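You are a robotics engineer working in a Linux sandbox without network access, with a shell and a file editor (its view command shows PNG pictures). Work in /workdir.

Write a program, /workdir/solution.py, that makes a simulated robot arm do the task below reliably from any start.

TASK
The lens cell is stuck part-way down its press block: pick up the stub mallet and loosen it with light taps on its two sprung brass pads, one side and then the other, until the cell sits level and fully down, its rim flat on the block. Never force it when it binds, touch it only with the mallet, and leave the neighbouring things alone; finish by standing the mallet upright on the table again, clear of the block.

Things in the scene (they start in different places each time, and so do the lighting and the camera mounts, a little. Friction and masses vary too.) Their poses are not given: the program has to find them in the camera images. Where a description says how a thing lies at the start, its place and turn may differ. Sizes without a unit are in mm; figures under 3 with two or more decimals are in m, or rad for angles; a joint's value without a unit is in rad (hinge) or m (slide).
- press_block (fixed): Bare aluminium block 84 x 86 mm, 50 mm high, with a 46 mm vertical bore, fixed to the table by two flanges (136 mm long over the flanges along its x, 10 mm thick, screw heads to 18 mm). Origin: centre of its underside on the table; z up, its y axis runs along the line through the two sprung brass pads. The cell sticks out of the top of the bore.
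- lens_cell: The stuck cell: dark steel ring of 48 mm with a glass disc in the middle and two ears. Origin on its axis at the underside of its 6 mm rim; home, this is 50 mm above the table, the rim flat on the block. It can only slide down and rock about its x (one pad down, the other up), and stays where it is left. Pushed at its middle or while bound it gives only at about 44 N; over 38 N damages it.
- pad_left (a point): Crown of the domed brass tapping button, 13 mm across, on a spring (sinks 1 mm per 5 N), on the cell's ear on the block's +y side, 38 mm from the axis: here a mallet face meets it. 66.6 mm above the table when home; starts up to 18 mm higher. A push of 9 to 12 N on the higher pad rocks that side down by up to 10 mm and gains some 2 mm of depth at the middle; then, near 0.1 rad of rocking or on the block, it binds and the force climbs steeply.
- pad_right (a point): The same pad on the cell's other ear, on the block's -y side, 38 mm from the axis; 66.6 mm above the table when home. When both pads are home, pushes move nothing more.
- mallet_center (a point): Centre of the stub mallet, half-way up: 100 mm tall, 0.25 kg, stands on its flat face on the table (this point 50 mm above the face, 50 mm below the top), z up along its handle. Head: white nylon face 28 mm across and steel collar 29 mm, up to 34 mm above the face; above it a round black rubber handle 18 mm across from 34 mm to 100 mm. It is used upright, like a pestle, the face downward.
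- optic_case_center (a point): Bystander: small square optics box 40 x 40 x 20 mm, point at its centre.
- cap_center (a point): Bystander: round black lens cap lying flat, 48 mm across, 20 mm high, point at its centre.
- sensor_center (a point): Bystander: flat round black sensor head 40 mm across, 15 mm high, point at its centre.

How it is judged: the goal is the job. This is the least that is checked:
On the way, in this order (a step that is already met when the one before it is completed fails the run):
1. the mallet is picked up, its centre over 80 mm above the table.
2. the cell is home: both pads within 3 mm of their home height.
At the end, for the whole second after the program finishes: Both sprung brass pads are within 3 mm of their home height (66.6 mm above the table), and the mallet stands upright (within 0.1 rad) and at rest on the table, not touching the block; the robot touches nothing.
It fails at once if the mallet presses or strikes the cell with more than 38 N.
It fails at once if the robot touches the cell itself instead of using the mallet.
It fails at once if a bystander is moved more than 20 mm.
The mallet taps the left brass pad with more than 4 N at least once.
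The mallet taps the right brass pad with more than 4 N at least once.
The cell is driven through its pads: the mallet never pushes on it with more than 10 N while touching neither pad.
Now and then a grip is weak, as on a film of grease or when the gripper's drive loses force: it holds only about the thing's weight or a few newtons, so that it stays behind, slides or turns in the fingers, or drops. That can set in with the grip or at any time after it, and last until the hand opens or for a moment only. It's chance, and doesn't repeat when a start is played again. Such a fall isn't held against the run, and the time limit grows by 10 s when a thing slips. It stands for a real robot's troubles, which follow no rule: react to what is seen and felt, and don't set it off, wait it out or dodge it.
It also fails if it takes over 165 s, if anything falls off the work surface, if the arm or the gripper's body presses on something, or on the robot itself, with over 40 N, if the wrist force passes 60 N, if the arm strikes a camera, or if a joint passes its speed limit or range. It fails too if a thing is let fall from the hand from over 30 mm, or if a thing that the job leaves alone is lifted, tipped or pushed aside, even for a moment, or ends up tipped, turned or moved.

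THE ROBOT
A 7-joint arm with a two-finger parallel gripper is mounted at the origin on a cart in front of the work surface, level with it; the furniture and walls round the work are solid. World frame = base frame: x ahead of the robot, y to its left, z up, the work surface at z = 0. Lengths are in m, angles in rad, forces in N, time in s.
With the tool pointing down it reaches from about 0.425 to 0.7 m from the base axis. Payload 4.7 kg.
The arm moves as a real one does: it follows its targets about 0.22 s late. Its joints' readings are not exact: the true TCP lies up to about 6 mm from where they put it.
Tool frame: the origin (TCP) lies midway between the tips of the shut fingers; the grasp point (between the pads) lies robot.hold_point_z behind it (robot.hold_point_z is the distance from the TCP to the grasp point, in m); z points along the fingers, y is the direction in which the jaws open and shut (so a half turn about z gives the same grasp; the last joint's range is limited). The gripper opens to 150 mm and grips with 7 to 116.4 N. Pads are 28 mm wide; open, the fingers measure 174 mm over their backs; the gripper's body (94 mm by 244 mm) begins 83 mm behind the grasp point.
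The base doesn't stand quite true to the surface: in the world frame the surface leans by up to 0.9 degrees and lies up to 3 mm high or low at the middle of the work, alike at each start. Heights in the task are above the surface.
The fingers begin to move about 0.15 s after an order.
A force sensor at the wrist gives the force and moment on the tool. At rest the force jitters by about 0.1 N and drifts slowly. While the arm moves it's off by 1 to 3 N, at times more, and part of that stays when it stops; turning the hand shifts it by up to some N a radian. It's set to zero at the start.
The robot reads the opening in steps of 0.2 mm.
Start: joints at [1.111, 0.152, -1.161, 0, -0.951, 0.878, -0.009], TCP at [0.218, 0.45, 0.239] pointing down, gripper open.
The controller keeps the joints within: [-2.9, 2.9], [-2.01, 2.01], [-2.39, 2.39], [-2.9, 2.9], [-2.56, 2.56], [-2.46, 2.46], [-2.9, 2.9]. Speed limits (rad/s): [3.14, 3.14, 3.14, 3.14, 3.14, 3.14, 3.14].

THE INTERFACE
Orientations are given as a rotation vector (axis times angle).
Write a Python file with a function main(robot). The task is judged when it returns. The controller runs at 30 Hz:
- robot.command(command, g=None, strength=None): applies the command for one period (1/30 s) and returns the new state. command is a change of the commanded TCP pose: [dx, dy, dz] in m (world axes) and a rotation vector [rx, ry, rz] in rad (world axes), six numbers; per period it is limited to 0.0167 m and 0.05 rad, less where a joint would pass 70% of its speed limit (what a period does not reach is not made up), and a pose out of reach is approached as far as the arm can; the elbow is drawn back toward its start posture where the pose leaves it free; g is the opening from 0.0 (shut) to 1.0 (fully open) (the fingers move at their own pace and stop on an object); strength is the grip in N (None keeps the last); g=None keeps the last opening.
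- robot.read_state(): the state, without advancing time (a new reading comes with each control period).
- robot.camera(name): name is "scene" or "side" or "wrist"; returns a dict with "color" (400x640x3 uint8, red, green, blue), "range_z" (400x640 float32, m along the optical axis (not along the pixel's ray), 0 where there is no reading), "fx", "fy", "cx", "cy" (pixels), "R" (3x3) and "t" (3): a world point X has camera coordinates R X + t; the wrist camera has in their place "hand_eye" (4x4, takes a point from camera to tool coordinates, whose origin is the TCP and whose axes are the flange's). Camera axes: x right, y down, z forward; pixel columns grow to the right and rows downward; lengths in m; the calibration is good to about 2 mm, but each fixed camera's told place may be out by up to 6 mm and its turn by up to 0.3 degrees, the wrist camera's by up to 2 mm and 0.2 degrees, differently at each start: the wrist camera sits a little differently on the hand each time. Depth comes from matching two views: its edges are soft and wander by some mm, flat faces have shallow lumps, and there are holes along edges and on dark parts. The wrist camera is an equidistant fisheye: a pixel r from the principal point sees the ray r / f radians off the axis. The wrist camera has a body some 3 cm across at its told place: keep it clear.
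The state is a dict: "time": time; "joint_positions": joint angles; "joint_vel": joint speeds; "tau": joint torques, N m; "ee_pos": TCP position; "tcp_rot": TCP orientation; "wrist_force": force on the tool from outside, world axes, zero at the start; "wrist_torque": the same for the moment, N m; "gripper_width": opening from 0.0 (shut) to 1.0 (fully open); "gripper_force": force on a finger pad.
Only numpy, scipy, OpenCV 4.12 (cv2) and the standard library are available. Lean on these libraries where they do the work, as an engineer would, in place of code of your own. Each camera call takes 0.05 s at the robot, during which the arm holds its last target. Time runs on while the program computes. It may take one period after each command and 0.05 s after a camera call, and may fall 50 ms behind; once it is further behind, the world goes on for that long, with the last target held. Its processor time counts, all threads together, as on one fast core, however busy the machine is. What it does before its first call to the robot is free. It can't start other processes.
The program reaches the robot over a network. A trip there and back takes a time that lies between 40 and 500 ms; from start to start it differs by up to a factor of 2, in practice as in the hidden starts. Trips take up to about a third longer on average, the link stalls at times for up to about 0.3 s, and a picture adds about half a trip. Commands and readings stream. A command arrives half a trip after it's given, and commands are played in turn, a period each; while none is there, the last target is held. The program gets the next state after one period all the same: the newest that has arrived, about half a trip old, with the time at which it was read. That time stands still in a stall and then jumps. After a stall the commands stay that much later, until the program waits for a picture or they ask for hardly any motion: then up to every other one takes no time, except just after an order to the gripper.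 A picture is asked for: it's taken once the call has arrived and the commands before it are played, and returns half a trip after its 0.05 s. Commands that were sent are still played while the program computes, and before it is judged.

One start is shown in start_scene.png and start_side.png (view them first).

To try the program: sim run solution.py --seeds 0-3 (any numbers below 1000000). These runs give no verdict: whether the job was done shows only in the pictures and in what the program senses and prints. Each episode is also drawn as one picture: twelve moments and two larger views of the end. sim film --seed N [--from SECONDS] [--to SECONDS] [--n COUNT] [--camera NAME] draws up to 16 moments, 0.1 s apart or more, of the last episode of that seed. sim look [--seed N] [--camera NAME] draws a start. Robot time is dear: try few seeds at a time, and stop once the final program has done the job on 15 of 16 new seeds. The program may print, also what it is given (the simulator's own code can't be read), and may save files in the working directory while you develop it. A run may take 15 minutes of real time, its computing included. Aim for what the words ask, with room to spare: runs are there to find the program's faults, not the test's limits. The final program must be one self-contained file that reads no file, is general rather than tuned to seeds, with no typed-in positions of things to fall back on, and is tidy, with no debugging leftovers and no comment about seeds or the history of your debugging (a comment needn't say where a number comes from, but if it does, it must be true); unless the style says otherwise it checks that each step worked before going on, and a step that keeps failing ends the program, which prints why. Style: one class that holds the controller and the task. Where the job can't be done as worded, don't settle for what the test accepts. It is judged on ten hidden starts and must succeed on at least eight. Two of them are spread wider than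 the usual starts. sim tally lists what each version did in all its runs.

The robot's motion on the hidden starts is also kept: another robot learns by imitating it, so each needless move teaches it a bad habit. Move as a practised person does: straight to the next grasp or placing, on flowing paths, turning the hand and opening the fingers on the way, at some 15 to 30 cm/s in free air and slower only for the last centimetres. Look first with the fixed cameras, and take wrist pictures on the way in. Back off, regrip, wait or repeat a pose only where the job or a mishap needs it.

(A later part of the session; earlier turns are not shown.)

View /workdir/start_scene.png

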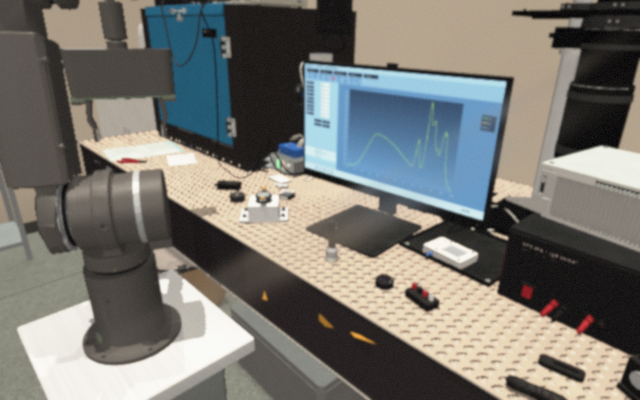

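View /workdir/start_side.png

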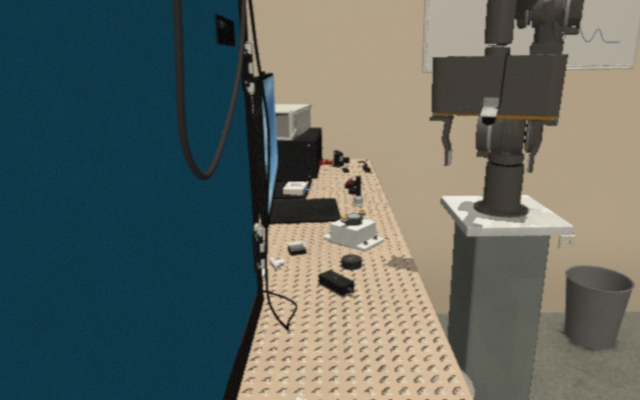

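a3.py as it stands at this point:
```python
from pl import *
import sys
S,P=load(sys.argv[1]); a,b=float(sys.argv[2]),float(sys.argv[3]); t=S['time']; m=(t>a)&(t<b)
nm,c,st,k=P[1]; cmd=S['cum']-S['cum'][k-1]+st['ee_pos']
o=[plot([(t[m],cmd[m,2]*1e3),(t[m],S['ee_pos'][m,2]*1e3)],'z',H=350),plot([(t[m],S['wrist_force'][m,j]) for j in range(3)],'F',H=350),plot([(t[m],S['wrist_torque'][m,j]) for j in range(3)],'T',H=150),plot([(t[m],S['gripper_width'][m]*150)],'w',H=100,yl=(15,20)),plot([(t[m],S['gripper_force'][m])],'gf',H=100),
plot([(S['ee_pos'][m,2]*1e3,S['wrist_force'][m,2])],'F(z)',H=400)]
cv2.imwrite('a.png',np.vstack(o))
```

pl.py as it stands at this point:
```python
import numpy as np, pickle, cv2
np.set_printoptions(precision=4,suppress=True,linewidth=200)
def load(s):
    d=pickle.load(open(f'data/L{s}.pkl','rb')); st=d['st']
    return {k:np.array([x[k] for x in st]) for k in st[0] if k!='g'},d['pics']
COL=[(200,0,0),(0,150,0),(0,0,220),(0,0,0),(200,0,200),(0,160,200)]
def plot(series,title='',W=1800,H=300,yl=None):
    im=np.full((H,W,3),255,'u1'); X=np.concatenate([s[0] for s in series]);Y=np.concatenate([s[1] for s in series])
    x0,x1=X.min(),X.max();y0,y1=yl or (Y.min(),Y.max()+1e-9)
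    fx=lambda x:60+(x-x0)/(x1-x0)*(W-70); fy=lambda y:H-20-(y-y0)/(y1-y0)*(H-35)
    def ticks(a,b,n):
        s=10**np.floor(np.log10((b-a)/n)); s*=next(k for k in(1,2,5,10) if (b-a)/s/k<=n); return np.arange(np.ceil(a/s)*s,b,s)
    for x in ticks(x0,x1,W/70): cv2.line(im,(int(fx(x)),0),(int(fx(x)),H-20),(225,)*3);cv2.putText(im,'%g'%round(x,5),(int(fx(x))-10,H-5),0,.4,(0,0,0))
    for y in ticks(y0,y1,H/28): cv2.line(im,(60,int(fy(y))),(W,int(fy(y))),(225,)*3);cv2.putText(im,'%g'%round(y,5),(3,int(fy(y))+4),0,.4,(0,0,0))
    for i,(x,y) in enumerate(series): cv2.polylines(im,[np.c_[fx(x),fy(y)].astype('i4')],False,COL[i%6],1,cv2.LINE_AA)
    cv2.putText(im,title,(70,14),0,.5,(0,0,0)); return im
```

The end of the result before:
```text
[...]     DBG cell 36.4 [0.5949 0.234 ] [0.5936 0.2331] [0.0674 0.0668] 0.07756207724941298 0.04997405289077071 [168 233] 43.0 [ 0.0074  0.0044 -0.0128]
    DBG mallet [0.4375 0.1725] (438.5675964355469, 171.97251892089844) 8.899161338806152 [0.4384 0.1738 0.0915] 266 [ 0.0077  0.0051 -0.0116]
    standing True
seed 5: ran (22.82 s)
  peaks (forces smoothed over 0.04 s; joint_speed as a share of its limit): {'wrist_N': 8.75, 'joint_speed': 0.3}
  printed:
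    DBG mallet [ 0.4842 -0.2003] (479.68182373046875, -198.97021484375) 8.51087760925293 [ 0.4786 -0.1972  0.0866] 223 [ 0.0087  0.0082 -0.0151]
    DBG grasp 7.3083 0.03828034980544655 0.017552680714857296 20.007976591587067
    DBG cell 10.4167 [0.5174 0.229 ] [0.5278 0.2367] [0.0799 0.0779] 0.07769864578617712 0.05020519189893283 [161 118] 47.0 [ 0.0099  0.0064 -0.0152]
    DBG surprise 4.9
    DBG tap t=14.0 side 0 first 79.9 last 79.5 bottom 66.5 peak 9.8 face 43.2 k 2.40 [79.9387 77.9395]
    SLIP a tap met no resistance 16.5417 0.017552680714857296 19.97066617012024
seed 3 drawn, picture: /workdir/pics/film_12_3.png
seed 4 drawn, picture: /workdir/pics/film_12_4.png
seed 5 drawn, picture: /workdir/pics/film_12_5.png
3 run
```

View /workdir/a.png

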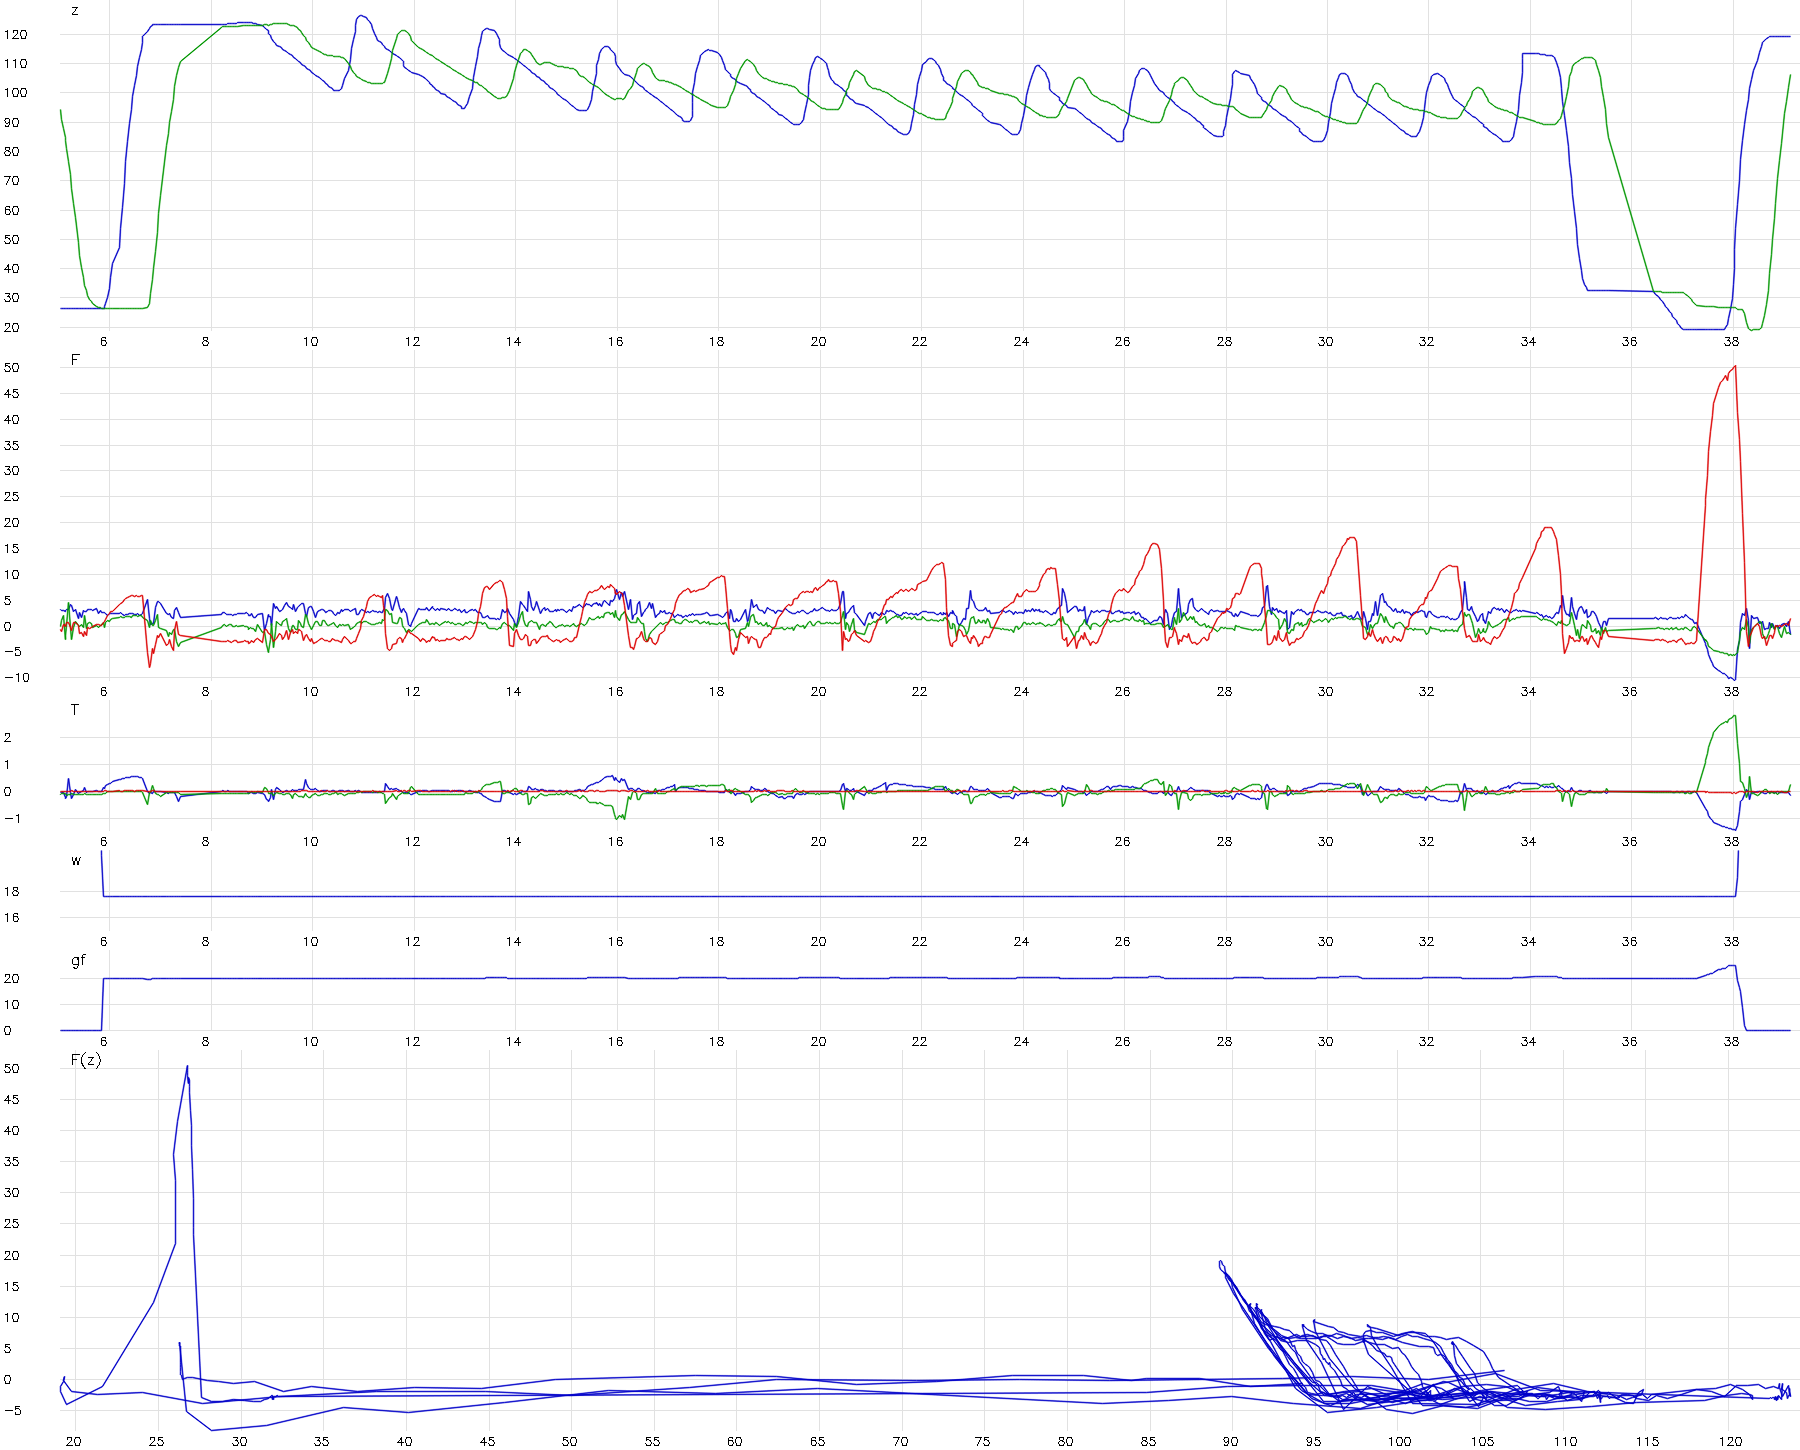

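```bash
cd /workdir; python3 a3.py 3 5 200; cp a.png b.png; python3 a3.py 5 5 200; cat > a4.py <<'E'
from pl import *
import sys
for s in sys.argv[1:]:
    S,P=load(s); nm,c,st,k=P[1]; cmd=S['cum']-S['cum'][k-1]+st['ee_pos']
    for nm,c,st,k in P[1:]: print(s,nm,st['time'],st['ee_pos'],(st['ee_pos']-S['cum'][k-1])*1e3,st['joint_positions'],abs(st['joint_vel']).max().round(3))
E
python3 a4.py 2 3 4 5
```

View /workdir/b.png

View /workdir/a.png

```text
2 wrist 4.9667 [0.4544 0.0366 0.129 ] [217.8579 450.0463 238.62  ] [ 0.0636  0.0485 -1.5197  0.0068 -0.9327  0.6454 -2.7374] 0.002
2 wrist 9.1583 [0.4679 0.0978 0.1397] [217.1174 450.015  238.3244] [ 0.1969  0.0992 -1.4452 -0.0005 -0.9139  0.6849 -2.7843] 0.002
2 wrist 78.3667 [0.4686 0.0981 0.14  ] [217.8079 450.2809 238.5794] [ 0.1967  0.1021 -1.4397  0.     -0.9248  0.6751 -2.784 ] 0.004
2 scene 79.3083 [0.4686 0.0978 0.1399] [217.8159 450.0158 238.5171] [ 0.196   0.102  -1.4399  0.0001 -0.9249  0.6749 -2.7843] 0.001
2 side 80.2 [0.4686 0.0978 0.1399] [217.8159 450.0157 238.5176] [ 0.196   0.102  -1.4399  0.0001 -0.9249  0.6749 -2.7843] 0.0
3 wrist 5.1583 [ 0.5414 -0.1432  0.1271] [218.6892 450.4413 238.8651] [-0.2717  0.3303 -1.2167  0.0061 -0.842   0.7569 -2.7792] 0.013
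3 wrist 10.5333 [0.5107 0.0696 0.1271] [220.5063 457.9262 239.7352] [ 0.1359  0.2037 -1.3642 -0.0108 -0.8715  0.7027 -2.7806] 0.011
4 wrist 3.8583 [0.4676 0.0609 0.1309] [218.0631 450.0618 239.0807] [ 0.1137  0.0898 -1.4738  0.0063 -0.9213  0.6611 -2.7728] 0.006
4 wrist 8.1417 [0.4947 0.0851 0.1223] [217.2961 449.0344 237.9249] [ 0.1615  0.1708 -1.4104 -0.0004 -0.8816  0.6803 -2.2586] 0.01
4 wrist 36.4 [0.4377 0.1722 0.0324] [218.2407 449.8099 238.9903] [ 0.3647  0.1521 -1.645   0.0005 -0.8428  0.5002 -1.5385] 0.006
4 wrist 39.7583 [0.4628 0.1827 0.1186] [216.9544 451.0782 238.5274] [ 0.3654  0.1597 -1.431   0.0015 -0.8832  0.668  -1.5413] 0.006
5 wrist 5.1167 [ 0.5029 -0.1778  0.1288] [218.3548 450.7728 238.8193] [-0.3539  0.2581 -1.2968  0.0064 -0.8673  0.7244 -2.7779] 0.01
5 wrist 10.4167 [0.5051 0.0662 0.1244] [220.9273 457.3213 238.5705] [ 0.1314  0.1902 -1.3848 -0.0115 -0.877   0.6912 -2.7814] 0.003
5 wrist 19.4583 [0.5222 0.2043 0.1075] [221.23   457.8805 238.1581] [ 0.3735  0.3362 -1.2559 -0.0111 -0.8266  0.7234 -2.7868] 0.001
5 scene 20.4167 [0.5222 0.2043 0.1075] [221.2273 457.8794 238.1563] [ 0.3735  0.3362 -1.256  -0.0111 -0.8266  0.7234 -2.7868] 0.001
5 side 21.2667 [0.5221 0.2043 0.1074] [221.219  457.8778 238.1464] [ 0.3735  0.3362 -1.256  -0.0111 -0.8266  0.7234 -2.7868] 0.002
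```

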